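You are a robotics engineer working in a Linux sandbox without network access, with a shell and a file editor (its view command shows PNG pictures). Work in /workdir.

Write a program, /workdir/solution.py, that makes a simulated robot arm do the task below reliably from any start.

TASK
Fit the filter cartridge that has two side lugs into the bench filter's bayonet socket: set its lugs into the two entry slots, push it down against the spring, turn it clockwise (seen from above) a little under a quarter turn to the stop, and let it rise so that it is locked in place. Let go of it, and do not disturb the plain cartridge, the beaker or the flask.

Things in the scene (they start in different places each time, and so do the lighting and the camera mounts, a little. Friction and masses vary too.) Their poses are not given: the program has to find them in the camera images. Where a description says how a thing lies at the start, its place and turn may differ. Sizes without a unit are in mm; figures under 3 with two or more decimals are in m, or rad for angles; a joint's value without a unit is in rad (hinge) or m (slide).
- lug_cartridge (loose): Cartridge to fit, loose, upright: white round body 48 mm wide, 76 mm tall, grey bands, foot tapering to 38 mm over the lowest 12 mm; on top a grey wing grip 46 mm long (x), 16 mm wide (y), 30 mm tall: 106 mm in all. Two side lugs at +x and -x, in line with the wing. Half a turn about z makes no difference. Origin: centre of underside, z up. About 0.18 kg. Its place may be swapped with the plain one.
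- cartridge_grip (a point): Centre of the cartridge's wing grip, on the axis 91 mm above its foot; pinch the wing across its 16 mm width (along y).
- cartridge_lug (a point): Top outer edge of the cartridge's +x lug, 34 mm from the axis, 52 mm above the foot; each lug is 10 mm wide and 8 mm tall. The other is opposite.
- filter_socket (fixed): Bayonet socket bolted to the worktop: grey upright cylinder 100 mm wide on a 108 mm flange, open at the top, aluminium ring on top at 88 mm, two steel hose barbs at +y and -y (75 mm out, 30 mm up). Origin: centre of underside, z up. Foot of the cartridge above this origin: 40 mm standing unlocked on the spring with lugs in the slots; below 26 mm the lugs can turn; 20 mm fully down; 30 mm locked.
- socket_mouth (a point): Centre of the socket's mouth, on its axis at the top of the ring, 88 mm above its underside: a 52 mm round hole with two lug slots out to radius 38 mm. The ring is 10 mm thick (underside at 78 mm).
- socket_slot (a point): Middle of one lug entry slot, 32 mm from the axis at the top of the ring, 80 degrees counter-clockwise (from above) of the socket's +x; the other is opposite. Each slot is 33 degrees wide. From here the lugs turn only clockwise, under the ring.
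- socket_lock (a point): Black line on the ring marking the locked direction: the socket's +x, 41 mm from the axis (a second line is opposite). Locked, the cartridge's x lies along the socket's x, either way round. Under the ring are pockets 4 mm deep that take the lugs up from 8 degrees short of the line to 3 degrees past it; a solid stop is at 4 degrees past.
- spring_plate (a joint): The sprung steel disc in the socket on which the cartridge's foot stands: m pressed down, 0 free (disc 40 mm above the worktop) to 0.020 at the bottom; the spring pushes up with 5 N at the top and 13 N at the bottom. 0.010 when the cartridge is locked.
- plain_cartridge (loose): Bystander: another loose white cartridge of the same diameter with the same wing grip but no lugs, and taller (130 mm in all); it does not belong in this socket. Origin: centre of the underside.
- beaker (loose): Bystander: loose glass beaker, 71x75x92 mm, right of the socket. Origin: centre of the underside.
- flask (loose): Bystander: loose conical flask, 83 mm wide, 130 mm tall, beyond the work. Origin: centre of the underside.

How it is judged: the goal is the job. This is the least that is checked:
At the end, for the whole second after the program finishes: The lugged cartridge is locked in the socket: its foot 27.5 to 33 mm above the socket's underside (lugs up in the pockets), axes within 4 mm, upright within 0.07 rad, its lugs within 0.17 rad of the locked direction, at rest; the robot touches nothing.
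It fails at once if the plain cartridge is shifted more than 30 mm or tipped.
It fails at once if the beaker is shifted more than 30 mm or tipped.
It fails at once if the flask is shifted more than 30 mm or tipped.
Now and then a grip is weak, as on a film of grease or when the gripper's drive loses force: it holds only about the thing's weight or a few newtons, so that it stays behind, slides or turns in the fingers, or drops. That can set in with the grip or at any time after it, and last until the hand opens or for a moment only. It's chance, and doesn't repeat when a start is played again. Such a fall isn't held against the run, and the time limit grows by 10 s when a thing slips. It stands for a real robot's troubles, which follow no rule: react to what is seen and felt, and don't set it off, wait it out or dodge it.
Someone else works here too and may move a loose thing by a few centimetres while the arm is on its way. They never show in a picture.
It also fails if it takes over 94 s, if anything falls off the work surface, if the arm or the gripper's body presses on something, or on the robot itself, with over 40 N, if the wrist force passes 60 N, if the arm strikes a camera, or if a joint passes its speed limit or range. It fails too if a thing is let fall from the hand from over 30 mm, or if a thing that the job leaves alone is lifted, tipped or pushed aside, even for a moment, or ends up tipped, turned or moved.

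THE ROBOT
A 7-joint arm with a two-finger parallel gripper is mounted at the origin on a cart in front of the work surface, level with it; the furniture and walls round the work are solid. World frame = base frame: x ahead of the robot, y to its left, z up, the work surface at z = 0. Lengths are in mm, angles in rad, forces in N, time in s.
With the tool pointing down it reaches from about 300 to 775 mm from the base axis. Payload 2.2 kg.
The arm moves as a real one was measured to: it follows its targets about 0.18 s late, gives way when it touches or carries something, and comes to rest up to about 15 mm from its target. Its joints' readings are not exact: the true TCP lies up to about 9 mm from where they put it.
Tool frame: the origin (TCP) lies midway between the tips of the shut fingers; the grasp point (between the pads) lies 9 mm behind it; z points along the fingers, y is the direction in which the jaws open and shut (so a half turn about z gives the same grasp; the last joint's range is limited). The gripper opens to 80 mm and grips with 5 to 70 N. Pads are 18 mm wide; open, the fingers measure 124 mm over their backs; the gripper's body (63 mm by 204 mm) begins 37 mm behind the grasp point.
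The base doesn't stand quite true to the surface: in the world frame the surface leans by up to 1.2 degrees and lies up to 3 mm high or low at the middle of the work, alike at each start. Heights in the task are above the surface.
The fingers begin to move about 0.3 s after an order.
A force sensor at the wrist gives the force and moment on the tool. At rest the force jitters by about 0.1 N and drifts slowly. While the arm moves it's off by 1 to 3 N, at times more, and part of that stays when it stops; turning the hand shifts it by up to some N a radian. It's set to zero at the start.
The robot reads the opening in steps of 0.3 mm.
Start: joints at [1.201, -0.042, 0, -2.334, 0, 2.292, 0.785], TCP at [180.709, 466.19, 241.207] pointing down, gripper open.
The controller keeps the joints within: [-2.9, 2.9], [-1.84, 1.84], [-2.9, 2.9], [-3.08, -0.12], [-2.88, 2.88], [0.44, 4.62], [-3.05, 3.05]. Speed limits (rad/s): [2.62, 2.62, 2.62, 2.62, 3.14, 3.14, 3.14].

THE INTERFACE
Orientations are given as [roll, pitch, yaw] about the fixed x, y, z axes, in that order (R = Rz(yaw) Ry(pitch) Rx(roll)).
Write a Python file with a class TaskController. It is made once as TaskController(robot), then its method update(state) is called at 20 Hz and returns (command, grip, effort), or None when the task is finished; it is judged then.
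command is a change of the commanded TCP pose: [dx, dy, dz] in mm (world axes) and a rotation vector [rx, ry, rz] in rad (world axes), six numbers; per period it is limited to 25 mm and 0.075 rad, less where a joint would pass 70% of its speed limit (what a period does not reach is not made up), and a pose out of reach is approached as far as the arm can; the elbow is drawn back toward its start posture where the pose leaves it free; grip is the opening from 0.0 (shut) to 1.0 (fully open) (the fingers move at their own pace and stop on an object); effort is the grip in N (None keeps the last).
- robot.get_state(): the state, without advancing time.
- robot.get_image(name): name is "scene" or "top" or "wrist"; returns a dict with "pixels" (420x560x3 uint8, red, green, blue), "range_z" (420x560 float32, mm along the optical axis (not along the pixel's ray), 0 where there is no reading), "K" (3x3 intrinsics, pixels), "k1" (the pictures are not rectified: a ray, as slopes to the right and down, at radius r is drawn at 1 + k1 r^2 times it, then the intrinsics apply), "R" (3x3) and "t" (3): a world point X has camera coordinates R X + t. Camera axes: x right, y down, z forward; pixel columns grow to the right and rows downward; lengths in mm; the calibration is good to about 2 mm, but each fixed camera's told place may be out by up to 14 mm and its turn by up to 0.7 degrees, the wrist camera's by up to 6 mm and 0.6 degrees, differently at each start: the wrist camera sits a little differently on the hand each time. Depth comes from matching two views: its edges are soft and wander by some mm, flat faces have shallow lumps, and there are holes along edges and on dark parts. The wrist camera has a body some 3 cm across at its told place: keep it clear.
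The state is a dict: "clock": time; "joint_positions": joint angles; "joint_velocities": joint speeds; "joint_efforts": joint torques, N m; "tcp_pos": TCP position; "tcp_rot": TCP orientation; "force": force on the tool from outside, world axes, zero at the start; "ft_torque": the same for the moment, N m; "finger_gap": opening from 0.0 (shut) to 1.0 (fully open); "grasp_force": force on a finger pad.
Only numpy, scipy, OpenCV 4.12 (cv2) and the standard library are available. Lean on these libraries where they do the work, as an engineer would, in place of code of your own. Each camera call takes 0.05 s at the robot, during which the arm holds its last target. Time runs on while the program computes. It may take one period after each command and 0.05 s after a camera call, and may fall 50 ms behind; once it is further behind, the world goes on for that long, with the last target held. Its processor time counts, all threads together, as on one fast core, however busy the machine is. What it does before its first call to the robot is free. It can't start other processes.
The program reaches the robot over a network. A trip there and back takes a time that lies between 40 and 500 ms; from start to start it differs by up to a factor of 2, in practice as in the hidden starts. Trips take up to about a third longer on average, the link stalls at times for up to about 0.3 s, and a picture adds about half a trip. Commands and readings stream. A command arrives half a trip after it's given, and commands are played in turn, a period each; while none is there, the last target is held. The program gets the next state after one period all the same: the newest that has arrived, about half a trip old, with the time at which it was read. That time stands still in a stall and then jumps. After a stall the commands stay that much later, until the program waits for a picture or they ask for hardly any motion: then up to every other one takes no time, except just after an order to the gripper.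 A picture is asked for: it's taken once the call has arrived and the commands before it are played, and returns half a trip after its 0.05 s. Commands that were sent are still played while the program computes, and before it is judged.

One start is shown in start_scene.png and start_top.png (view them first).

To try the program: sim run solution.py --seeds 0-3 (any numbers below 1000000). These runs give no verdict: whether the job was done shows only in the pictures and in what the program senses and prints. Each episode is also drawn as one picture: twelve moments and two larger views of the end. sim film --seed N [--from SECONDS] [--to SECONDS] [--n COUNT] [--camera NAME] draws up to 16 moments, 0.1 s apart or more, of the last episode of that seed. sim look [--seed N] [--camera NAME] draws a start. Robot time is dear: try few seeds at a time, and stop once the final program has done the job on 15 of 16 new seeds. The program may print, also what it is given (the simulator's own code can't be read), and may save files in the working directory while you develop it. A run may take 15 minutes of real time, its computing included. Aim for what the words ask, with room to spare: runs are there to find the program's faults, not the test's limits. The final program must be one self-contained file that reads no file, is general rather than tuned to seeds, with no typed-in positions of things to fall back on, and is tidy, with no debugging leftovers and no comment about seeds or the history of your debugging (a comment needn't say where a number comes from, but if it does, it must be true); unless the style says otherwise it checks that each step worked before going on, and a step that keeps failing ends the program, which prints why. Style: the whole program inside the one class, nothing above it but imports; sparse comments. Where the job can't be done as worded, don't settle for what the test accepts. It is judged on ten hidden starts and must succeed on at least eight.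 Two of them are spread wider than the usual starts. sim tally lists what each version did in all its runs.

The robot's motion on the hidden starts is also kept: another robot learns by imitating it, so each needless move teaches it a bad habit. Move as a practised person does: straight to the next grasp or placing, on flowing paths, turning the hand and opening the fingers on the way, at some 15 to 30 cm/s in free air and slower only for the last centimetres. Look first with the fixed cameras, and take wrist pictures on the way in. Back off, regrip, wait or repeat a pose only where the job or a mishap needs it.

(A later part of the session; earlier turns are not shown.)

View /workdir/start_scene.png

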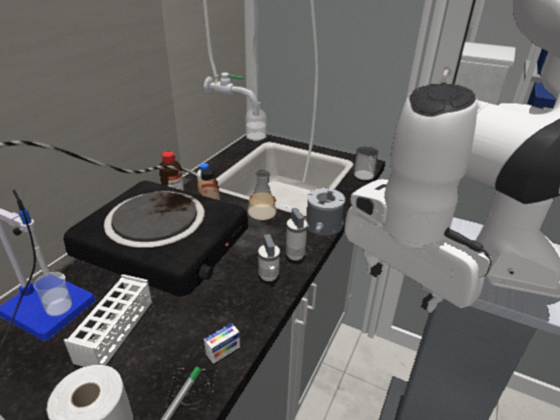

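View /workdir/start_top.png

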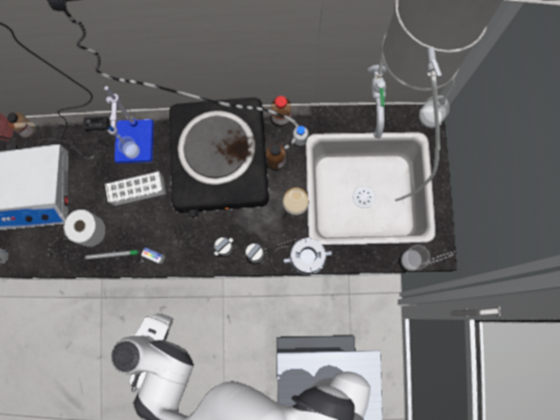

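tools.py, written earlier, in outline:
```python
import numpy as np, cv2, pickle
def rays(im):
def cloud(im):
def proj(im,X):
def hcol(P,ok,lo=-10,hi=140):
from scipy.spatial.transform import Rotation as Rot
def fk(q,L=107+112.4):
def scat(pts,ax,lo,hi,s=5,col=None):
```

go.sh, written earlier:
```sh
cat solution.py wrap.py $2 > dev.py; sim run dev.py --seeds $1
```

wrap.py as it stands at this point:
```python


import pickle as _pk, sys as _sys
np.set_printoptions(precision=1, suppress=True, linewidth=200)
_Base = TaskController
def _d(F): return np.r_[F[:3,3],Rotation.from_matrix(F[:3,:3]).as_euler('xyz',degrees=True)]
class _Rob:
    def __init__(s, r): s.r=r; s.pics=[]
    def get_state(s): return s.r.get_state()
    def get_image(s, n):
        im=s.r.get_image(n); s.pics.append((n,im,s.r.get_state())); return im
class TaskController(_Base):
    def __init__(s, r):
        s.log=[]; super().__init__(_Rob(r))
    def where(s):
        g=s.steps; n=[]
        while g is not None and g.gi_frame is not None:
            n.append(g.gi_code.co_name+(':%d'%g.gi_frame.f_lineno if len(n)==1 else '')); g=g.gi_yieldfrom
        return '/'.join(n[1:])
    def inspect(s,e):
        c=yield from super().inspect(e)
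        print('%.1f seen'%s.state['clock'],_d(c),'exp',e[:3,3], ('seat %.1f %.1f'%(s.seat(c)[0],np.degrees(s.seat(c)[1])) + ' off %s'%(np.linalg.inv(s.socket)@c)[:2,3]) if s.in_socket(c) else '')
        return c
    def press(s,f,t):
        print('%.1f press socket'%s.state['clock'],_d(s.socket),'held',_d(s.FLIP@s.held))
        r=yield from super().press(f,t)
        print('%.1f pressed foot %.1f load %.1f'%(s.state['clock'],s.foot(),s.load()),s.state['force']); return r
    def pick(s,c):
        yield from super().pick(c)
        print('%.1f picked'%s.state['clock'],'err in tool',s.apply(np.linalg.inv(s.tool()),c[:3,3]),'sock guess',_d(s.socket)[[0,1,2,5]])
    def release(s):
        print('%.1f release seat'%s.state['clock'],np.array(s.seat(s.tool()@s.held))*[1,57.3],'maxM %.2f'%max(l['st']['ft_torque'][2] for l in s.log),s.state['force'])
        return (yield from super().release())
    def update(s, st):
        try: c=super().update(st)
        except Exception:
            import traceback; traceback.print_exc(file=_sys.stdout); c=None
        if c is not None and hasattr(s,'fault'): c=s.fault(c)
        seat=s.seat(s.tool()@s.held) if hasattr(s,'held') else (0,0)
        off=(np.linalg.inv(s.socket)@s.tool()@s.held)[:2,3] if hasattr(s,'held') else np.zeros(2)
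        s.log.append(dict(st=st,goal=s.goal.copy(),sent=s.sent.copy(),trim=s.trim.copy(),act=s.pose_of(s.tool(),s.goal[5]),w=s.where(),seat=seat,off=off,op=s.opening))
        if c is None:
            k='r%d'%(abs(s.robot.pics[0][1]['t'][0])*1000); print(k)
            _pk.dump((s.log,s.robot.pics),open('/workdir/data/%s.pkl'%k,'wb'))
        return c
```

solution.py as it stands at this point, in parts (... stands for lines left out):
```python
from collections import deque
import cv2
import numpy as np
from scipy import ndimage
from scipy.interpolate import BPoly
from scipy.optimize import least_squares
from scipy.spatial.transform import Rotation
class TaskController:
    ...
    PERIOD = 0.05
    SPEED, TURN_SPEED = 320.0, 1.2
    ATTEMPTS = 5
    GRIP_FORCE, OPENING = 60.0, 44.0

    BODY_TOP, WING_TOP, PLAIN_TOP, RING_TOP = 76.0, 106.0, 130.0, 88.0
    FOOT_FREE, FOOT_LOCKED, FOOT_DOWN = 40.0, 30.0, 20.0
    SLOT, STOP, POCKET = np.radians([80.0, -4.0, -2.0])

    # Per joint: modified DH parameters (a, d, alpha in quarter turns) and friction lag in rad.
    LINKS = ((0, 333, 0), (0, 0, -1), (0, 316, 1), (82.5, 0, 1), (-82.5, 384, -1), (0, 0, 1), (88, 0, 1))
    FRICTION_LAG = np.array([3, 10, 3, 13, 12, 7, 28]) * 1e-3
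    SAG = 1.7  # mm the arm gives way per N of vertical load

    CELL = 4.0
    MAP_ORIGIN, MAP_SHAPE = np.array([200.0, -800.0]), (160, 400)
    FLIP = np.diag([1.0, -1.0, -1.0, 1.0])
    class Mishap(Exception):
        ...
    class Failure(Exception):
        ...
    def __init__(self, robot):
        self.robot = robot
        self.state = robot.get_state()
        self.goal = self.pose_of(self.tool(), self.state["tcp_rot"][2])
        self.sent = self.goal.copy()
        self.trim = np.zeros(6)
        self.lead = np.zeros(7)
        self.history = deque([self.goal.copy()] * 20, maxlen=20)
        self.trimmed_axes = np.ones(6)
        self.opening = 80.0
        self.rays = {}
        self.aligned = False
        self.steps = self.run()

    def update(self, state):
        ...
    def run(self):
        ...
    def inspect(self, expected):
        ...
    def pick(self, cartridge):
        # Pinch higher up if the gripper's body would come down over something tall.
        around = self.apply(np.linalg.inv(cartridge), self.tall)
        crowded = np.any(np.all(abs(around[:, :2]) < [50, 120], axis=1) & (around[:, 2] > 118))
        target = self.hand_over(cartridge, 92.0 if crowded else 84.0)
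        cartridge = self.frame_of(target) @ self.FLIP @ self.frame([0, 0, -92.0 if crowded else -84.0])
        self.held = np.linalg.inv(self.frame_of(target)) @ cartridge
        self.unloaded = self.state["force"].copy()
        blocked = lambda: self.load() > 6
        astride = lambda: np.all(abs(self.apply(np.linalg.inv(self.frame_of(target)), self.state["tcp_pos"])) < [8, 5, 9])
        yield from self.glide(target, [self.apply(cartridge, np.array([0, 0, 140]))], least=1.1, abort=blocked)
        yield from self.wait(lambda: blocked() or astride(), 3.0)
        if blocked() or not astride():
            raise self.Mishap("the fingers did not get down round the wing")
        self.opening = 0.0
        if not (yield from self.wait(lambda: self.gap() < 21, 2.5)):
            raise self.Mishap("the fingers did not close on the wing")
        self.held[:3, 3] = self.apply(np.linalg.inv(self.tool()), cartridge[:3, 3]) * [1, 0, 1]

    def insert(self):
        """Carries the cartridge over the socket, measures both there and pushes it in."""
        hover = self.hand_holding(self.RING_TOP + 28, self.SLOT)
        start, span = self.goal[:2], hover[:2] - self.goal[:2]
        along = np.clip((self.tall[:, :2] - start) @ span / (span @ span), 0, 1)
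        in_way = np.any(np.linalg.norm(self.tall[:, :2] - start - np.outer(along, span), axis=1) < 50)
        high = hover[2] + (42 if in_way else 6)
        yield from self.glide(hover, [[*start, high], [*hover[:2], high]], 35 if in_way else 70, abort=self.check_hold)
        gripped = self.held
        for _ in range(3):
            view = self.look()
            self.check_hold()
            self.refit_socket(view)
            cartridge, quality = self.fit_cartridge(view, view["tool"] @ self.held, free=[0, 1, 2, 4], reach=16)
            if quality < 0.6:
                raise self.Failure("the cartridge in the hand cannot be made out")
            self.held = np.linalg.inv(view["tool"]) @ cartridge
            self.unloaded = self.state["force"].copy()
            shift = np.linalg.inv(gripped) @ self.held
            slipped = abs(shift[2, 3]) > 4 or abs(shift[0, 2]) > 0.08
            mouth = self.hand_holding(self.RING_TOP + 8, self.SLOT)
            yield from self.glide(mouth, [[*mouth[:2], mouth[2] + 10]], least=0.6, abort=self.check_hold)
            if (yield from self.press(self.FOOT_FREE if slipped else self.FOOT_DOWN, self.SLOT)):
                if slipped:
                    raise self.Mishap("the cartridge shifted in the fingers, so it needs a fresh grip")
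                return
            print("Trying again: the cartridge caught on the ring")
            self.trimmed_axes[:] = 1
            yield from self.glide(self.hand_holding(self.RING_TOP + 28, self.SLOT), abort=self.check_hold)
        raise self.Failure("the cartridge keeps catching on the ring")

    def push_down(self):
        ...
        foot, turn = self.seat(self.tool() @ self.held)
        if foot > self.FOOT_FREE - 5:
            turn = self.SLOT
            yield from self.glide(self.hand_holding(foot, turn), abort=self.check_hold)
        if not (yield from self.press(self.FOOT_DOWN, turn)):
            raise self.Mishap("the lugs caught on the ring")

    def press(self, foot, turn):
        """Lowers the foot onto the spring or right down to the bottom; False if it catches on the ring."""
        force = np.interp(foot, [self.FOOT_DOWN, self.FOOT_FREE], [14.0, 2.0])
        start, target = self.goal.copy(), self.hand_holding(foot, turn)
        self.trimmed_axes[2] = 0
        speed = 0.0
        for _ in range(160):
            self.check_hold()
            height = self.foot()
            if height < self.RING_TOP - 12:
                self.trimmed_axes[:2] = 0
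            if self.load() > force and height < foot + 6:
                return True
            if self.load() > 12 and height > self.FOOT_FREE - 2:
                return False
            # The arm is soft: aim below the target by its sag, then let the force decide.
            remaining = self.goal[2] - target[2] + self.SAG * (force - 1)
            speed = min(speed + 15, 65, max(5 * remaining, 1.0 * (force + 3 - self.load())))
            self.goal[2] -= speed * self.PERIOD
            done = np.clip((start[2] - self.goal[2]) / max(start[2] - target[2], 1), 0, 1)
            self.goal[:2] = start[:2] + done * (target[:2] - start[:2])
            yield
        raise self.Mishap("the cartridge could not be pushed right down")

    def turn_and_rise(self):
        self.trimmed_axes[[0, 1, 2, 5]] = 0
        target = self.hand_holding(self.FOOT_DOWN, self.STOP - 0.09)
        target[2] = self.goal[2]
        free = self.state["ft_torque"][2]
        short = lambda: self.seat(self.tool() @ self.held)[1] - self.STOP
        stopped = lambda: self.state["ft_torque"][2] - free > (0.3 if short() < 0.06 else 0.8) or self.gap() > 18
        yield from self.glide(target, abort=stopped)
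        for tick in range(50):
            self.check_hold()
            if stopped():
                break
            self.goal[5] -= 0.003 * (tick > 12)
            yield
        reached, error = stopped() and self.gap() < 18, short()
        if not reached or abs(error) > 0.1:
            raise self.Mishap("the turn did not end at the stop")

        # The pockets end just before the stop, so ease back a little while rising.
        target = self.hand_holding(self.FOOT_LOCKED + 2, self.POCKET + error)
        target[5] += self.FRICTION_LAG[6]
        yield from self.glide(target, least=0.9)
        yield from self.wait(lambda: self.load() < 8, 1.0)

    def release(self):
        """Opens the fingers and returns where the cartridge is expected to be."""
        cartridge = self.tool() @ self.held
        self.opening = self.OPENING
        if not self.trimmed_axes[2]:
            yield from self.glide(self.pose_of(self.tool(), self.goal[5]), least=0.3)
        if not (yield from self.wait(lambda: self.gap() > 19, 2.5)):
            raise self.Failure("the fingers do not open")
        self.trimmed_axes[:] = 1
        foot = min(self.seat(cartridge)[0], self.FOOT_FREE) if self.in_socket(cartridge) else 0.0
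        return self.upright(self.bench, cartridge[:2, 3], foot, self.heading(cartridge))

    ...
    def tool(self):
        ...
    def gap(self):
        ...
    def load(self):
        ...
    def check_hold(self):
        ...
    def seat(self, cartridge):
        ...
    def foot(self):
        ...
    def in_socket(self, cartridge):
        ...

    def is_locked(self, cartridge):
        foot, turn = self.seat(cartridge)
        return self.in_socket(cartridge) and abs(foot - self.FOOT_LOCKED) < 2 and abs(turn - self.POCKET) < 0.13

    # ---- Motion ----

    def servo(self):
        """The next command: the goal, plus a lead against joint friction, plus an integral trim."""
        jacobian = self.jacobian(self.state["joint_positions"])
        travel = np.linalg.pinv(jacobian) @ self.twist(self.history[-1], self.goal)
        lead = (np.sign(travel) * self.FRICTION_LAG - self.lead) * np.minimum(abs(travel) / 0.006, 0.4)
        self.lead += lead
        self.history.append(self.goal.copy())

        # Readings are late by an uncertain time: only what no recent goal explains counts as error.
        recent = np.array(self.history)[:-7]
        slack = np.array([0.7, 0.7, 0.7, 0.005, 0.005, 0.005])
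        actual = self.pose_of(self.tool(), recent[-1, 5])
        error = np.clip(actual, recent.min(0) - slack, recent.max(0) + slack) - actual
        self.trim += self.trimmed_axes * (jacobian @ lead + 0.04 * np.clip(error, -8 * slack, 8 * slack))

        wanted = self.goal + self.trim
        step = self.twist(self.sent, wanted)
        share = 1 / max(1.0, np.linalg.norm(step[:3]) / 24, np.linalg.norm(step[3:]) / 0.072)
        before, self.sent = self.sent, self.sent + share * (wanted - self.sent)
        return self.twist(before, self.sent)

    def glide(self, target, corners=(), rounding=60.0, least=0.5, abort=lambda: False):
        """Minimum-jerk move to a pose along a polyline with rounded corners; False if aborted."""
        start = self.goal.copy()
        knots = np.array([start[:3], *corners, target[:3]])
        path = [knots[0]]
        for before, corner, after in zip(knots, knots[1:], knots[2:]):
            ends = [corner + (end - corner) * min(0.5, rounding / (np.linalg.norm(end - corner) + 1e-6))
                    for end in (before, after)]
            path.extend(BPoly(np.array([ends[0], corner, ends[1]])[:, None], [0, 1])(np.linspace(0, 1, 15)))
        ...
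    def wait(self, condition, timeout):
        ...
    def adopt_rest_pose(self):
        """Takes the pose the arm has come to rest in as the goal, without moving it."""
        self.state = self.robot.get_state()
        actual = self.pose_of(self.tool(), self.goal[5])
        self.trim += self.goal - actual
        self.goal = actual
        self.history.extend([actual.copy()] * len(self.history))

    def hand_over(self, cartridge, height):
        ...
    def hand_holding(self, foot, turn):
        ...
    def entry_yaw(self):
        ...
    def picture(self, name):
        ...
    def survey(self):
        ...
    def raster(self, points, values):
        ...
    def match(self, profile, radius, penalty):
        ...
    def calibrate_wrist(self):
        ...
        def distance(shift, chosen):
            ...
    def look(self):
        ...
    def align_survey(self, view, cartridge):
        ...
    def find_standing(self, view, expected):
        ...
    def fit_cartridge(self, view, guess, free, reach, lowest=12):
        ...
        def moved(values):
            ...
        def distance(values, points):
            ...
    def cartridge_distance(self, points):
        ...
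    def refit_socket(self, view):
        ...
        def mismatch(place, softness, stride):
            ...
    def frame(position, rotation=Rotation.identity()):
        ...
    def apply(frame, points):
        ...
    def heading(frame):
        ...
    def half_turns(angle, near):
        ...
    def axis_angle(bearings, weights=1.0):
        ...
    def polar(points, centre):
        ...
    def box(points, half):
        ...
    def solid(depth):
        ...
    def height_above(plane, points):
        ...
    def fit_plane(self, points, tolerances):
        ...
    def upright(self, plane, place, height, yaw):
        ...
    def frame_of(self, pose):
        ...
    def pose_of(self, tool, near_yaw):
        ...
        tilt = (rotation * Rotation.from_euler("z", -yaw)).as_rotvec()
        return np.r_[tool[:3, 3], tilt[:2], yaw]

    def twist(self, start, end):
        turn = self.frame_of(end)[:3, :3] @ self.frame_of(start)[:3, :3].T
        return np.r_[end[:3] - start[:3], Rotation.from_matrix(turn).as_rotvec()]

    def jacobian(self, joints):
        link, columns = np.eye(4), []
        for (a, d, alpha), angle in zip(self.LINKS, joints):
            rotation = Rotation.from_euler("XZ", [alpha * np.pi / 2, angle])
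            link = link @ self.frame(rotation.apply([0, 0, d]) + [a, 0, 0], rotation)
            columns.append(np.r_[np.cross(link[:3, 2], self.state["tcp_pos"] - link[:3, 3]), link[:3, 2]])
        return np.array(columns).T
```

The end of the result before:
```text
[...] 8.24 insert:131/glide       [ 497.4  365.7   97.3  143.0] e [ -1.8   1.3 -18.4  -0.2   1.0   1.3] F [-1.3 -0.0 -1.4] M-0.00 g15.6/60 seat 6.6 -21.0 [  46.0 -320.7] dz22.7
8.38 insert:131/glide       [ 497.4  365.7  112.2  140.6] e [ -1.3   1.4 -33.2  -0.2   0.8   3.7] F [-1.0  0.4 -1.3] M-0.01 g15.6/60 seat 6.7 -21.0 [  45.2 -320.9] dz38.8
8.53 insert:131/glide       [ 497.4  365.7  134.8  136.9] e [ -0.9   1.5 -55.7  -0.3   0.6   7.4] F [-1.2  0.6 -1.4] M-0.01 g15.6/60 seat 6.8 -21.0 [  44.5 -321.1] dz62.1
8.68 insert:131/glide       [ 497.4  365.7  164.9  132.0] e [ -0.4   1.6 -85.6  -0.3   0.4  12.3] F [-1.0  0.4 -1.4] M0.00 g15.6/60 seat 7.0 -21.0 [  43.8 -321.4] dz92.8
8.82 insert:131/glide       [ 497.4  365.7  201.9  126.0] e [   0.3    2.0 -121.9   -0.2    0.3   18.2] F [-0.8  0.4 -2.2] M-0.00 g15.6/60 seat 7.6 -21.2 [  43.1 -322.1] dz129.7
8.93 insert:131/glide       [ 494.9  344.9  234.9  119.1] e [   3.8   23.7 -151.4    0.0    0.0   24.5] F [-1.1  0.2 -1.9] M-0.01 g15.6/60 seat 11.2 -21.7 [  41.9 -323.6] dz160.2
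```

```bash
cd /workdir; cat > probe2.py <<'E'
import numpy as np, pickle
class TaskController:
    def __init__(s, robot):
        s.r=robot; s.log=[]; s.st=robot.get_state(); s.k=int(abs(robot.get_image('top')['t'][0])*1000)
        s.rng=np.random.default_rng(s.k); s.rest=[]
        s.p=s.st['tcp_pos'].copy(); s.yaw=s.st['tcp_rot'][2]; s.gen=s.run()
    def update(s,st):
        s.st=st; c=next(s.gen,None)
        if c is None:
            pickle.dump((s.log,s.rest),open('/workdir/data/i%d.pkl'%s.k,'wb')); return None
        s.log.append((st,s.p.copy(),s.yaw)); return c,.5,50.
    def move(s,p,yaw,T):
        p0,y0=s.p.copy(),s.yaw; n=int(T*20); a=len(s.log)
        for i in range(1,n+1):
            u=i/n; u=u**3*(10-15*u+6*u*u)
            q=p0+(np.array(p)-p0)*u; y=y0+(yaw-y0)*u
            c=np.r_[q-s.p,0,0,y-s.yaw]; s.p,s.yaw=q,y
            yield c
        for i in range(20): yield np.zeros(6)
        s.rest.append((a,len(s.log)-1))
    def run(s):
        for c in ([500,380],[440,250],[460,0]):
            y=s.rng.uniform(.5,2.2); yield from s.move([*c,250],y,2.2)
            for k in range(12):
                d=s.rng.uniform(-1,1,2)*(25 if k%4>1 else 8)
                yield from s.move([*(c+d),175 if k%2==0 else 245],y+s.rng.uniform(-.15,.15),1.2)
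E
sim run probe2.py --seeds 20-21
cat > v8.py <<'E'
from tools import *
import glob
from scipy.optimize import least_squares
np.set_printoptions(precision=2,suppress=True,linewidth=200)
S=[]
for f in glob.glob('data/i*.pkl'):
    log,rest=pickle.load(open(f,'rb'))
    Q=np.array([l[0]['joint_positions'] for l in log])
    for a,b in rest:
        st,p,y=log[b];q=Q[b];pp,R,J=fk(q);Jf=fk(q,107)[2]
        e=np.r_[p-st['tcp_pos'],(Rot.from_euler('xyz',[np.pi,0,y])*Rot.from_euler('xyz',st['tcp_rot']).inv()).as_rotvec()]
        S.append((q,J,Jf,e,Q[a:b+1],np.array([np.r_[l[1],0,0,l[2]] for l in log[a:b+1]]),st['joint_efforts']))
        print(p.round(),np.r_[e[:3],e[3:]*57.3],((Q[b]-Q[a])*1000).round(),((Q[b]-Q[b-10])*1000).round(),st['joint_efforts'])
pickle.dump(S,open('data/S.pk','wb'))
E
python3 v8.py | head -40
```

```text
seed 20: ran (91.28 s)
  peaks (forces smoothed over 0.04 s; joint_speed as a share of its limit): {'wrist_N': 1.46, 'joint_speed': 0.24}; upsets: ['lug_cartridge was moved 26 mm at 5.1 s']
seed 21: ran (90.93 s)
  peaks (forces smoothed over 0.04 s; joint_speed as a share of its limit): {'wrist_N': 0.76, 'joint_speed': 0.17}
seed 20 drawn, picture: /workdir/pics/film_20_20.png
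seed 21 drawn, picture: /workdir/pics/film_20_21.png
2 run
[500. 380. 250.] [ 2.19  4.2  -0.56  0.48  1.29  1.16] [-402.  330. -159.  458.   30. -121. -793.] [-32.  31.  21.  46.   1. -17. -26.] [ -0.24 -36.76   0.17  22.59   1.25   1.77  -0.49]
[503. 380. 175.] [-1.82 -1.34 -2.2   0.4  -0.16  1.59] [-89. 129.  91.  -2.  -0. 114. -83.] [-13.  24.  13.  -1.  -0.  26. -17.] [ -0.06 -40.19   1.    19.51   0.03   2.61  -0.54]
[505. 377. 245.] [ 0.1  -1.23  3.11 -0.79  0.17  0.79] [ -27. -100.   23.   25.   -3. -108.   -0.] [ -5. -16.   4.   8.  -2. -25.  -0.] [ -0.11 -39.37   1.29  22.32  -0.33   1.77  -0.09]
[491. 388. 175.] [-3.81  0.74 -2.49 -0.33 -0.73 -0.49] [ -2.  88.  25. -43.  -2. 114.  76.] [ 3. 17.  2. -9.  0. 27. 21.] [  1.32 -39.72   1.58  19.33  -0.24   2.63   0.53]
[507. 383. 245.] [ 0.79 -1.5   3.35 -0.71  0.22  1.68] [ -14.  -74.    0.   63.  -10. -120.  -56.] [ -2.  -4.   0.  10.  -0. -16. -13.] [  0.01 -39.85   1.4   22.49  -0.32   1.77  -0.54]
[504. 383. 175.] [-2.43 -0.94 -2.48 -0.02 -0.47 -0.73] [ -0.  95.   0. -30.   0. 108.  24.] [-0. 14. -0. -4. -0. 19. 10.] [  0.22 -40.37   0.99  19.45   0.16   2.61   0.53]
[508. 372. 245.] [ 0.46 -1.96  2.96 -0.72  0.23  1.67] [ -14. -111.    0.    7.    0. -101.  -30.] [ -2. -14.  -0.   3.   0. -18. -10.] [ -0.03 -39.27   1.32  22.27  -0.32   1.77  -0.54]
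[478. 396. 175.] [-3.41  0.02 -2.56 -0.39 -0.8  -0.48] [ 30.  78.  23. -59.  -0. 120.  34.] [ 7. 10.  0. -8. -0. 19. 10.] [  1.3  -39.29   1.46  19.23  -0.27   2.62   0.53]
[508. 363. 245.] [-0.23 -0.73  3.92 -0.52  0.35 -0.89] [ -33.  -91.  -35.   37.    0. -112.   40.] [ -7. -11.  -2.  11.   0. -24.  10.] [ -0.05 -39.08   0.36  22.4    0.4    1.75   0.54]
[507. 376. 175.] [-0.41 -1.65 -2.09  0.03 -0.42  1.74] [  -3.  115.   25.   -0.   -8.   99. -135.] [ -1.  18.   3.   0.  -1.  18. -30.] [ -0.03 -40.14   1.64  19.75  -0.35   2.62  -0.53]
[506. 385. 245.] [-2.15  2.12  3.29 -0.56  0.32 -0.79] [   5.  -86.    0.   46.    0. -115.   95.] [  2.  -6.   0.   7.  -0. -15.  19.] [  1.37 -39.82   1.07  22.41   0.49   1.76   0.53]
[481. 368. 175.] [-4.71  0.39 -2.22  0.06 -0.45  0.6 ] [   2.   23.    0. -144.    0.  150.    0.] [  0.   2.  -0. -24.   0.  28.  -0.] [  1.46 -38.2    1.65  18.9    0.09   2.63  -0.04]
[480. 399. 245.] [-1.83  2.3   3.17 -0.58  0.3  -0.82] [  41.  -59.   -0.   92.   -0. -133.  165.] [  6.  -5.   0.  24.  -0. -31.  36.] [  1.29 -38.6    1.06  22.39   0.47   1.77   0.53]
[440. 250. 250.] [-5.19 -5.96  1.13  0.11 -0.79  1.55] [-108. -304.  -59. -387.    0.   59. -113.] [ -6. -13.  -0. -17.  -0.   5.  -6.] [ -0.31 -29.3    0.73  19.38  -0.15   2.61  -0.53]
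[440. 247. 175.] [-1.97 -1.96 -2.33  0.21 -0.35  1.52] [-25. 105.  18. -83.   0. 193. -43.] [ -7.  46.   5. -10.   0.  53. -12.] [ -0.27 -29.12   1.23  17.83  -0.     2.62  -0.53]
[439. 248. 245.] [-1.66 -0.13  4.37 -0.53  0.32 -0.83] [ -14. -125.   13.   29.    0. -138.   20.] [ -2. -37.   3.  12.   0. -47.  15.] [ -0.31 -27.9    1.21  21.33   0.33   1.75   0.53]
[443. 226. 175.] [-2.09 -2.24 -3.17  0.07 -0.38 -0.12] [-40. 105.   3. -53.   0. 143.   0.] [-4. 13. -0. -5. -0. 20. -0.] [ -0.3  -28.22   0.33  17.6    0.27   2.62   0.2 ]
[431. 247. 245.] [-2.07  0.38  4.42 -0.46  0.32  1.68] [   7. -126.   35.   28.   -0. -139.  -66.] [  5. -22.   3.   8.  -0. -30. -16.] [  1.18 -27.19   0.95  21.29  -0.03   1.76  -0.53]
[446. 248. 175.] [ 1.53  0.32 -1.26 -0.04 -0.4  -0.88] [ -0. 152.  -9.  -0.  -0. 137. 134.] [-0. 32. -2. -0. -0. 31. 34.] [  0.08 -29.27  -0.03  18.95   0.31   2.63   0.54]
[434. 243. 245.] [-2.6   0.32  3.91 -0.48  0.31  1.71] [  -0. -149.   -0.    5.   -0. -139.  -72.] [ -0. -20.   0.   0.   0. -20. -16.] [  1.16 -27.25   1.13  21.1   -0.07   1.76  -0.54]
[439. 262. 175.] [-1.46  3.97 -1.47 -0.06 -0.45 -0.59] [ 14. 152.   9.   0.  -0. 137.   4.] [ 4. 32.  1.  0. -0. 31.  4.] [  1.32 -29.36   1.22  18.77   0.19   2.62   0.53]
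[444. 228. 245.] [-0.08 -4.15  4.04 -0.53  0.32  1.46] [ -22. -147.  -28.    5.   -0. -136.  -15.] [ -5. -22.  -2.   0.  -0. -22.  -7.] [ -0.24 -27.44   0.04  21.18  -0.13   1.77  -0.54]
[433. 246. 175.] [-4.49  2.38 -2.98 -0.03 -0.47 -0.62] [  4. 120.  24. -37.   0. 141.  83.] [ 2. 14.  1. -1. -0. 16. 15.] [  1.27 -28.25   1.21  17.64   0.22   2.62   0.54]
[433. 251. 245.] [-2.05  0.7   4.39 -0.47  0.32  1.69] [  11. -117.    3.   40.   -0. -141.  -93.] [  1. -13.  -0.   6.   0. -21. -19.] [  1.28 -27.54   1.01  21.34  -0.05   1.76  -0.53]
[460. 259. 175.] [ 5.16  1.82 -1.24 -0.13 -0.23 -0.57] [  0. 174.  -8.  33.   0. 131.  -0.] [ 0. 26. -1. 15.  0. 12.  0.] [  0.   -30.15   0.02  20.03   0.28   2.53   0.4 ]
[420. 258. 245.] [-9.78 -1.4   1.43 -0.31  0.06 -0.67] [  17. -176.   12.  -25.    0. -146.   25.] [  3. -32.   1. -17.  -0. -17.   4.] [  1.22 -27.72   0.9   19.23   0.4    1.86   0.52]
[460.   0. 250.] [-5.18 -2.12  2.73 -0.16 -0.02  1.51] [-297. -112. -240. -113.  -49.   -0. -882.] [-31.  -0.  17.  -0.   0.   0. -33.] [ -0.61 -23.59   1.68  20.05   0.08   2.02  -0.53]
[460.   0. 175.] [-2.6   0.91 -2.71  1.07 -0.38  0.91] [-109.  133.  105.  -63.    9.  186. -142.] [-21.  39.  21.  -6.   6.  42. -32.] [ -0.52 -24.84   1.04  17.33   1.46   2.62  -0.53]
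[455.   3. 245.] [-1.85  2.48  4.69  0.61  0.47 -1.25] [ -64. -146.   66.   22.    8. -153.  166.] [-10. -28.  11.   5.  -0. -32.  39.] [ -0.53 -23.32   1.03  21.07   1.49   1.76   0.53]
[450.   6. 175.] [-2.85  1.57 -2.89  0.82 -0.37  1.1 ] [ -10.  119.   18.  -55.    0.  158. -154.] [  0.  31.   2.  -9.   0.  39. -42.] [ -0.07 -23.93   0.99  17.17   1.16   2.62  -0.53]
[461.  15. 245.] [-1.71  2.8   4.87  0.66  0.48 -1.23] [  -2. -102.   20.   73.    7. -159.   75.] [ -0. -17.   3.  16.   0. -33.  22.] [ -0.43 -23.93   0.86  21.17   1.53   1.77   0.53]
[457.  -2. 175.] [-2.83 -0.94 -2.84  0.64 -0.39 -0.2 ] [-29. 121.  -1. -49.   0. 155.   0.] [-4. 22. -0. -4. -0. 26.  0.] [ -0.53 -24.62  -0.24  17.24   1.19   2.62   0.02]
[464.  -8. 245.] [-1.88 -2.23  5.24  0.68  0.45  1.09] [  -9. -110.   -0.   60.   -0. -156.  -97.] [ -2. -20.  -0.  18.  -0. -39. -27.] [ -0.53 -24.43  -0.3   21.19   0.97   1.77  -0.53]
[448.   3. 175.] [-2.91  3.58 -2.99  0.65 -0.4   0.13] [ -1.  87.  10. -88.  -0. 160.  -1.] [  0.  15.   2. -10.  -0.  26.   0.] [  0.54 -23.8    0.92  17.15   1.14   2.63  -0.03]
[450.  24. 245.] [-2.03  6.07  4.88  0.75  0.47 -1.05] [  18. -128.   25.   44.    6. -158.   45.] [  6. -29.   3.  13.   1. -41.  15.] [  1.06 -22.9    0.47  21.13   1.51   1.76   0.53]
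[466.   5. 175.] [ 1.02 -0.04 -1.41  0.46 -0.32 -1.29] [-11. 168. -20.  -0.  -0. 155. 177.] [-4. 39. -3. -0.  0. 37. 36.] [ -0.42 -25.3   -0.33  18.38   1.18   2.63   0.53]
[465.  -4. 245.] [-2.01 -2.81  4.73  0.49  0.49  1.14] [  -4. -127.   -8.   45.   -0. -158.  -38.] [ -2. -35.  -2.  14.  -0. -47. -21.] [ -0.53 -24.34  -0.42  21.09   0.77   1.74  -0.53]
[462.   9. 175.] [-2.85  2.89 -2.82  0.48 -0.38  1.35] [  2. 124.  13. -44.  -0. 153. -10.] [ 1. 22.  1. -4. -0. 25. -1.] [  1.05 -25.12   0.91  17.3    0.66   2.63  -0.54]
[449. -23. 245.] [-3.09 -2.93  3.99  0.31  0.43  1.18] [ -28. -167.  -31.   -0.    0. -152.  -34.] [ -5. -21.  -1.   0.  -0. -21.  -4.] [ -0.56 -22.83  -0.19  20.73   0.55   1.77  -0.52]
[500. 380. 250.] [ 2.32  3.82 -0.62  0.37  1.19  1.07] [-406.  330. -155.  459.   32. -121. -565.] [-25.   6.  28.  12.   0.  -5.  -1.] [ -0.11 -36.84   0.3   22.65   1.12   1.79  -0.44]
```

```bash
cd /workdir; cat > v9.py <<'E'
from tools import *
from scipy.optimize import least_squares
np.set_printoptions(precision=2,suppress=True,linewidth=200)
S=pickle.load(open('data/S.pk','rb'))
Kq=np.diag([40,30,50,25,35,25,10.]);W=np.array([1,1,1,100,100,100])
def smeas(Q): return np.tanh((Q[-1]-Q[len(Q)//2])/.003)
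def spred(s):
    q,J,Jf,e,Q,C,_=s; return np.tanh(np.linalg.pinv(J)@(C[-1]-C[0])/.01)
E=np.array([s[3] for s in S]);print('raw',(E*W).std(0),(E*W).mean(0))
for name,sg in (('meas',[smeas(s[4]) for s in S]),('pred',[spred(s) for s in S])):
  for mode in ('K','Ktcp','diag'):
    def res(x):
        r=[]
        for s,g in zip(S,sg):
            q,J,Jf,e=s[:4]
            if mode=='Ktcp':Jf=J
            K=Kq+(Jf.T@np.diag([x[14]*1e-4]*3+[x[15]]*3)@Jf if mode!='diag' else 0)
            r.append((J@np.linalg.solve(K,x[:7]*g+x[7:14])-e)*W)
        return np.r_[np.ravel(r),x[7:14]*3]
    o=least_squares(res,np.r_[[.5]*7,[0]*7,4,15],loss='soft_l1');print(name,mode,o.x,o.fun[:-7].reshape(-1,6).std(0))
E
python3 v9.py
```

```text
raw [2.62 2.77 3.09 0.87 0.77 1.96] [-1.85  0.1   0.77  0.04 -0.06  0.63]
meas K [ 0.93  0.94  0.69  1.33  0.85  0.37  0.54  0.57 -0.33  0.04 -0.22 -0.04 -0.12 -0.09  5.41 14.02] [0.88 1.16 0.5  0.62 0.25 0.48]
meas Ktcp [ 0.71  0.76  0.69  1.08  0.93  0.44  0.46  0.56 -0.21 -0.11 -0.29  0.   -0.19 -0.08  4.27 10.42] [1.02 1.26 0.54 0.61 0.28 0.48]
meas diag [ 0.11  0.13  0.11  0.16  0.49  0.32  0.2   0.24 -0.13 -0.24 -0.09  0.02 -0.07 -0.04  4.   15.  ] [1.52 1.77 1.45 0.66 0.59 0.5 ]
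pred K [ 0.45  0.75  0.73  1.07  0.6   0.42  0.56  0.76 -0.31 -0.27 -0.31 -0.02 -0.1  -0.14  4.42 16.91] [1.47 1.21 0.56 0.7  0.3  0.82]
pred Ktcp [ 0.39  0.58  0.63  0.89  0.56  0.47  0.41  0.7  -0.21 -0.41 -0.34  0.03 -0.15 -0.1   3.3   9.34] [1.45 1.33 0.6  0.66 0.32 0.8 ]
pred diag [ 0.1   0.14  0.13  0.14  0.36  0.29  0.19  0.43 -0.14 -0.49 -0.1   0.04 -0.08 -0.05  4.   15.  ] [1.63 1.8  1.49 0.71 0.62 0.81]
```

```bash
cd /workdir; cat > v10.py <<'E'
from tools import *
import glob
def at(log,t,c):
    T=[(l['st'] if isinstance(l,dict) else l[0]) for l in log];s=min(T,key=lambda s:abs(s['clock']-t));p=s['tcp_pos'];print(s['clock'],p.round(),np.linalg.norm(p[:2]-c).round(),np.linalg.norm(p-[*c,0]).round(),np.linalg.norm(p-[*c,91]).round())
at(pickle.load(open('data/p160586.pkl','rb'))[0],2.4,np.array([512,285]))
at(pickle.load(open('data/r160586.pkl','rb'))[0],3.0,np.array([512,285]))
at(pickle.load(open('data/p137973.pkl','rb'))[0],1.9,np.array([452,250]))
at(pickle.load(open('data/r137973.pkl','rb'))[0],2.6,np.array([452,250]))
for f in glob.glob('data/i*'): print(f);at(pickle.load(open(f,'rb'))[0],5.1,np.array([480,330]))
E
python3 v10.py; sim look --seed 20 --camera top
```

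```text
2.4083 [445. 311. 191.] 72.0 204.0 123.0
2.975 [409. 337. 182.] 115.0 215.0 147.0
1.8917 [288. 386. 216.] 213.0 303.0 247.0
2.6083 [283. 389. 214.] 219.0 306.0 251.0
data/i117155.pkl
5.0917 [498. 377. 234.] 51.0 239.0 152.0
data/i127755.pkl
5.0583 [501. 376. 198.] 51.0 204.0 118.0
picture: /workdir/pics/look_1.png
```

```bash
cd /workdir; cat > ed.py <<'E'
s=open('solution.py').read()
def rep(a,b):
    global s
    assert s.count(a)==1,(s.count(a),a)
    s=s.replace(a,b)
def sect(a,b,new):
    global s
    i=s.index(a);j=s.index(b,i);s=s[:i]+new+s[j:]
def save(): open('solution.py','w').write(s)
E
python3 - <<'E'
exec(open('ed.py').read())
sect("    # Per joint","    CELL",'''    # Modified DH parameters of the arm: a, d and alpha in quarter turns.
    LINKS = ((0, 333, 0), (0, 0, -1), (0, 316, 1), (82.5, 0, 1), (-82.5, 384, -1), (0, 0, 1), (88, 0, 1))
    # The arm as springs with joint friction, in N, mm and rad, fitted to where it comes to rest.
    JOINT_STIFFNESS = np.diag([40, 30, 50, 25, 35, 25, 10]) * 1e3
    HAND_STIFFNESS = np.diag([0.4, 0.4, 0.4, 1e4, 1e4, 1e4])
    FRICTION = np.array([550, 700, 650, 1000, 700, 440, 440])
    TORQUE_BIAS = np.array([600, -210, -150, -310, 0, -170, -90])

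''')
rep("        self.trim = np.zeros(6)\n","")
rep("        self.trimmed_axes = np.ones(6)\n","        self.in_contact = False\n        self.push = self.pushing = 0.0\n")
sect("    def servo","    def glide",'''    def servo(self):
        """The next command: the goal, led by enough to overcome joint friction and to push as asked."""
        jacobian, stiffness = self.arm_model()
        inverse = np.linalg.pinv(jacobian)
        if not self.in_contact:
            travel = inverse @ self.twist(self.history[-1], self.goal)
            sliding = self.TORQUE_BIAS + np.sign(travel) * self.FRICTION
            self.lead += (sliding - self.lead) * np.minimum(abs(travel) / 0.008, 0.4)

            # Readings are late by an uncertain time: only what no recent goal explains counts as error.
            recent = np.array(self.history)[:-6]
            slack = np.array([0.7, 0.7, 0.7, 0.005, 0.005, 0.005])
            actual = self.pose_of(self.tool(), recent[-1, 5])
            error = np.clip(actual, recent.min(0) - slack, recent.max(0) + slack) - actual
            self.lead += 0.05 * stiffness @ inverse @ np.clip(error, -8 * slack, 8 * slack)
        self.history.append(self.goal.copy())
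        self.pushing += np.clip(self.push - self.pushing, -1.2, 1.2)

        wanted = self.goal + jacobian @ np.linalg.solve(stiffness, self.lead - jacobian[2] * self.pushing)
        step = self.twist(self.sent, wanted)
        share = 1 / max(1.0, np.linalg.norm(step[:3]) / 24, np.linalg.norm(step[3:]) / 0.072)
        before, self.sent = self.sent, self.sent + share * (wanted - self.sent)
        return self.twist(before, self.sent)

''')
rep('''        self.trim += self.goal - actual
''','''        jacobian, stiffness = self.arm_model()
        self.lead += stiffness @ np.linalg.pinv(jacobian) @ (self.goal - actual)
''')
i=s.index("    def jacobian");s=s[:i]+'''    def arm_model(self):
        """The Jacobian at the TCP and the stiffness in joint space."""
        link, columns = np.eye(4), []
        for (a, d, alpha), angle in zip(self.LINKS, self.state["joint_positions"]):
            rotation = Rotation.from_euler("XZ", [alpha * np.pi / 2, angle])
            link = link @ self.frame(rotation.apply([0, 0, d]) + [a, 0, 0], rotation)
            columns.append(np.r_[np.cross(link[:3, 2], self.state["tcp_pos"] - link[:3, 3]), link[:3, 2]])
        jacobian = np.array(columns).T
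        return jacobian, self.JOINT_STIFFNESS + jacobian.T @ self.HAND_STIFFNESS @ jacobian
'''
rep("            self.trimmed_axes[:] = 1\n            yield","            self.in_contact, self.push = False, 0.0\n            yield")
sect("    def press","        foot = min(self.seat",'''    def press(self, foot, turn):
        """Lowers the foot onto the spring or right down to the bottom; False if it catches on the ring."""
        spring = lambda height: np.interp(height, [self.FOOT_DOWN, self.FOOT_FREE, self.FOOT_FREE + 6], [14, 4, 0])
        target = self.hand_holding(foot, turn)
        speed, extra = 0.0, 0.0
        for _ in range(140):
            self.check_hold()
            height = self.foot()
            self.in_contact |= height < self.RING_TOP + 5
            if self.load() > spring(foot) - 1 and height < foot + 6:
                return True
            if self.load() > 11 and height > self.FOOT_FREE - 2:
                return False
            remaining = max(self.goal[2] - target[2], 1e-6)
            speed = min(speed + 15, 65, 8 + 4 * remaining)
            self.goal = self.goal + (target - self.goal) * min(speed * self.PERIOD / remaining, 1)
            if self.history[4][2] < target[2] + 0.5:
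                extra = min(extra + 0.2, 10)
            self.push = spring(foot + remaining) + extra
            yield
        raise self.Mishap("the cartridge could not be pushed right down")

    def turn_and_rise(self):
        target = self.hand_holding(self.FOOT_DOWN, self.STOP - 0.08)
        free = self.state["ft_torque"][2]
        short = lambda: self.seat(self.tool() @ self.held)[1] - self.STOP
        stopped = lambda: self.state["ft_torque"][2] - free > (0.3 if short() < 0.06 else 0.8) or self.gap() > 18
        yield from self.glide(target, abort=stopped)
        for tick in range(50):
            self.check_hold()
            if stopped():
                break
            self.goal[5] -= 0.003 * (tick > 12)
            yield
        error = short()
        if not stopped() or self.gap() > 18 or abs(error) > 0.1:
            raise self.Mishap("the turn did not end at the stop")

        # The pockets end just before the stop, so ease back a little while rising.
        self.push = 4.0
        yield from self.glide(self.hand_holding(self.FOOT_LOCKED, self.POCKET + error + 0.03), least=0.9)
        yield from self.wait(lambda: self.load() < 10, 1.0)

    def release(self):
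        """Opens the fingers and returns where the cartridge is expected to be."""
        cartridge = self.tool() @ self.held
        self.opening, self.push = self.OPENING, 0.0
        if self.in_contact:
            yield from self.glide(self.pose_of(self.tool(), self.goal[5]), least=0.3)
        if not (yield from self.wait(lambda: self.gap() > 19, 2.5)):
            raise self.Failure("the fingers do not open")
        self.in_contact = False
''')
rep("< [8, 5, 9])","< [7, 4, 6])")
save()
E
sed -i 's/trim=s.trim.copy(),//' wrap.py; bash go.sh 5-10
```

```text
seed 5: ran (19.02 s, 0.62 s of it while the program computed)
  peaks (forces smoothed over 0.04 s; joint_speed as a share of its limit): {'wrist_N': 19.19, 'joint_speed': 0.38}
  printed:
    3.6 seen [452.  305.4   2.7  -0.7   1.7 116.6] exp [452. 312.   0.] 
    6.1 picked err in tool [-1.1  2.5 82.8] sock guess [440.   16.    2.7 175.9]
    9.7 press socket [442.3   7.5   5.3   1.3   1.2 166.1] held [  1.4  -0.6 -83.   -0.    0.8  -0. ]
    11.6 pressed foot 19.0 load 18.6 [-2.5  0.3 17. ]
    15.2 release seat [19.3 -4.9] maxM 0.70 [-1.3 -1.   5.8]
    17.4 seen [442.8  10.   34.9   1.2   1.3 162.7] exp [441.5  11.8  25.1] seat 29.8 -3.9 off [-1.9 -1.2]
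    The cartridge is locked in the socket.
    r149324
seed 6: ran (20.06 s, 0.6 s of it while the program computed)
  peaks (forces smoothed over 0.04 s; joint_speed as a share of its limit): {'wrist_N': 21.53, 'joint_speed': 0.51}
  printed:
    4.0 seen [ 434.2  260.     2.8    1.     0.9 -177.4] exp [432. 256.   0.] 
    6.6 picked err in tool [ 4.5 -1.6 90.7] sock guess [456.   20.    2.8 165.9]
    9.9 press socket [454.   17.9   5.1   1.5   1.  160. ] held [  3.3   0.8 -90.7   0.    0.1   0. ]
    11.9 pressed foot 19.4 load 15.8 [-2.9  0.4 13.5]
    15.8 release seat [19.6 -5.6] maxM 0.66 [-0.2 -2.1  7.6]
    18.4 seen [455.5  21.2  34.9   0.9   1.2 156.8] exp [454.5  22.7  24.8] seat 29.8 -4.1 off [-1.4 -1.1]
    The cartridge is locked in the socket.
    r112160
seed 7: ran (23.37 s, 0.63 s of it while the program computed)
  peaks (forces smoothed over 0.04 s; joint_speed as a share of its limit): {'wrist_N': 19.2, 'joint_speed': 0.51}
  printed:
    4.9 seen [500.4 364.5   2.5   0.1   2.2 144.5] exp [500. 376.   0.] 
    8.0 picked err in tool [-1.7  2.1 82.9] sock guess [464.   40.    2.5 165.3]
    12.5 press socket [459.2  36.8   4.9   1.7   1.2 166.6] held [  1.4  -0.3 -82.8  -0.    0.5  -0. ]
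    14.8 pressed foot 19.1 load 25.2 [-2.4  0.5 23.9]
    18.9 release seat [19.5 -5.5] maxM 0.54 [-1.6 -0.3  7.2]
    21.6 seen [459.2  41.   34.6   1.2   0.9 164. ] exp [458.4  42.3  24.4] seat 29.9 -2.9 off [-1.7 -1.6]
    The cartridge is locked in the socket.
    r123007
seed 8: ran (21.3 s, 0.56 s of it while the program computed)
  peaks (forces smoothed over 0.04 s; joint_speed as a share of its limit): {'wrist_N': 19.81, 'joint_speed': 0.56}; upsets: ['lug_cartridge was moved 16 mm at 3.6 s']
  printed:
    4.5 seen [482.4 246.4   2.7   0.1   1.7 144. ] exp [472. 232.   0.] 
    8.0 picked err in tool [-1.  -0.8 85.3] sock guess [452.   52.    2.7  30.5]
    11.0 press socket [452.   51.2   4.1  -1.8  -0.7  15. ] held [  0.6  -0.1 -85.1  -0.    0.3   0. ]
    13.1 pressed foot 19.8 load 17.2 [-2.1  0.1 15.6]
    17.3 release seat [20.1 -6.2] maxM 0.46 [-2.6  2.5  8.2]
    19.6 seen [ 451.    52.8   34.2    1.9    0.6 -168.6] exp [450.3  55.5  23.9] seat 30.0 -3.9 off [1.7 0.7]
    The cartridge is locked in the socket.
    r140597
seed 9: ran (21.68 s, 0.58 s of it while the program computed)
  peaks (forces smoothed over 0.04 s; joint_speed as a share of its limit): {'wrist_N': 21.83, 'joint_speed': 0.36}; upsets: ['lug_cartridge was moved 22 mm at 3.8 s']
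  printed:
    4.4 seen [502.5 292.6   4.1  -2.1   0.3  66.3] exp [488. 396.   0.] 
    7.5 picked err in tool [ 1.1  2.6 81.3] sock guess [500.   56.    4.1  20. ]
    11.1 press socket [498.7  59.4   4.4  -1.4  -0.7  11.5] held [  0.8   0.4 -82.4   0.    0.1  -0. ]
    13.2 pressed foot 19.7 load 29.1 [-5.1 -1.2 27.6]
    17.2 release seat [20.1 -5.1] maxM 0.80 [-3.4 -1.4  7.9]
    19.9 seen [ 499.9   60.    34.5    1.8    1.1 -170.7] exp [498.2  62.7  24.3] seat 30.0 -2.3 off [1.4 0.7]
    The cartridge is locked in the socket.
    r155014
seed 10: ran (22.38 s, 0.57 s of it while the program computed)
  peaks (forces smoothed over 0.04 s; joint_speed as a share of its limit): {'wrist_N': 24.36, 'joint_speed': 0.57}
  printed:
    4.4 seen [449.  234.7   2.7   0.6   1.4 166.9] exp [448. 248.   0.] 
    7.5 picked err in tool [ 3.1 -1.  81.7] sock guess [476.   -4.    2.7 163.6]
    11.2 press socket [473.   -3.6   4.8   1.4   0.7 169.3] held [  0.7   0.5 -81.3   0.    0.1   0. ]
    13.2 pressed foot 25.9 load 15.1 [-2.3  1.6 13.4]
    18.1 release seat [28.  -2.3] maxM 0.57 [-3.6  0.5  8.9]
    20.7 seen [474.3  -1.2  34.9   1.1   1.2 166.7] exp [474.4   1.3  32.5] seat 29.9 -3.0 off [-0.9 -1.1]
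    The cartridge is locked in the socket.
    r141898
seed 5 drawn, picture: /workdir/pics/film_26_5.png
seed 6 drawn, picture: /workdir/pics/film_26_6.png
seed 7 drawn, picture: /workdir/pics/film_26_7.png
seed 8 drawn, picture: /workdir/pics/film_26_8.png
seed 9 drawn, picture: /workdir/pics/film_26_9.png
seed 10 drawn, picture: /workdir/pics/film_26_10.png
6 run
```

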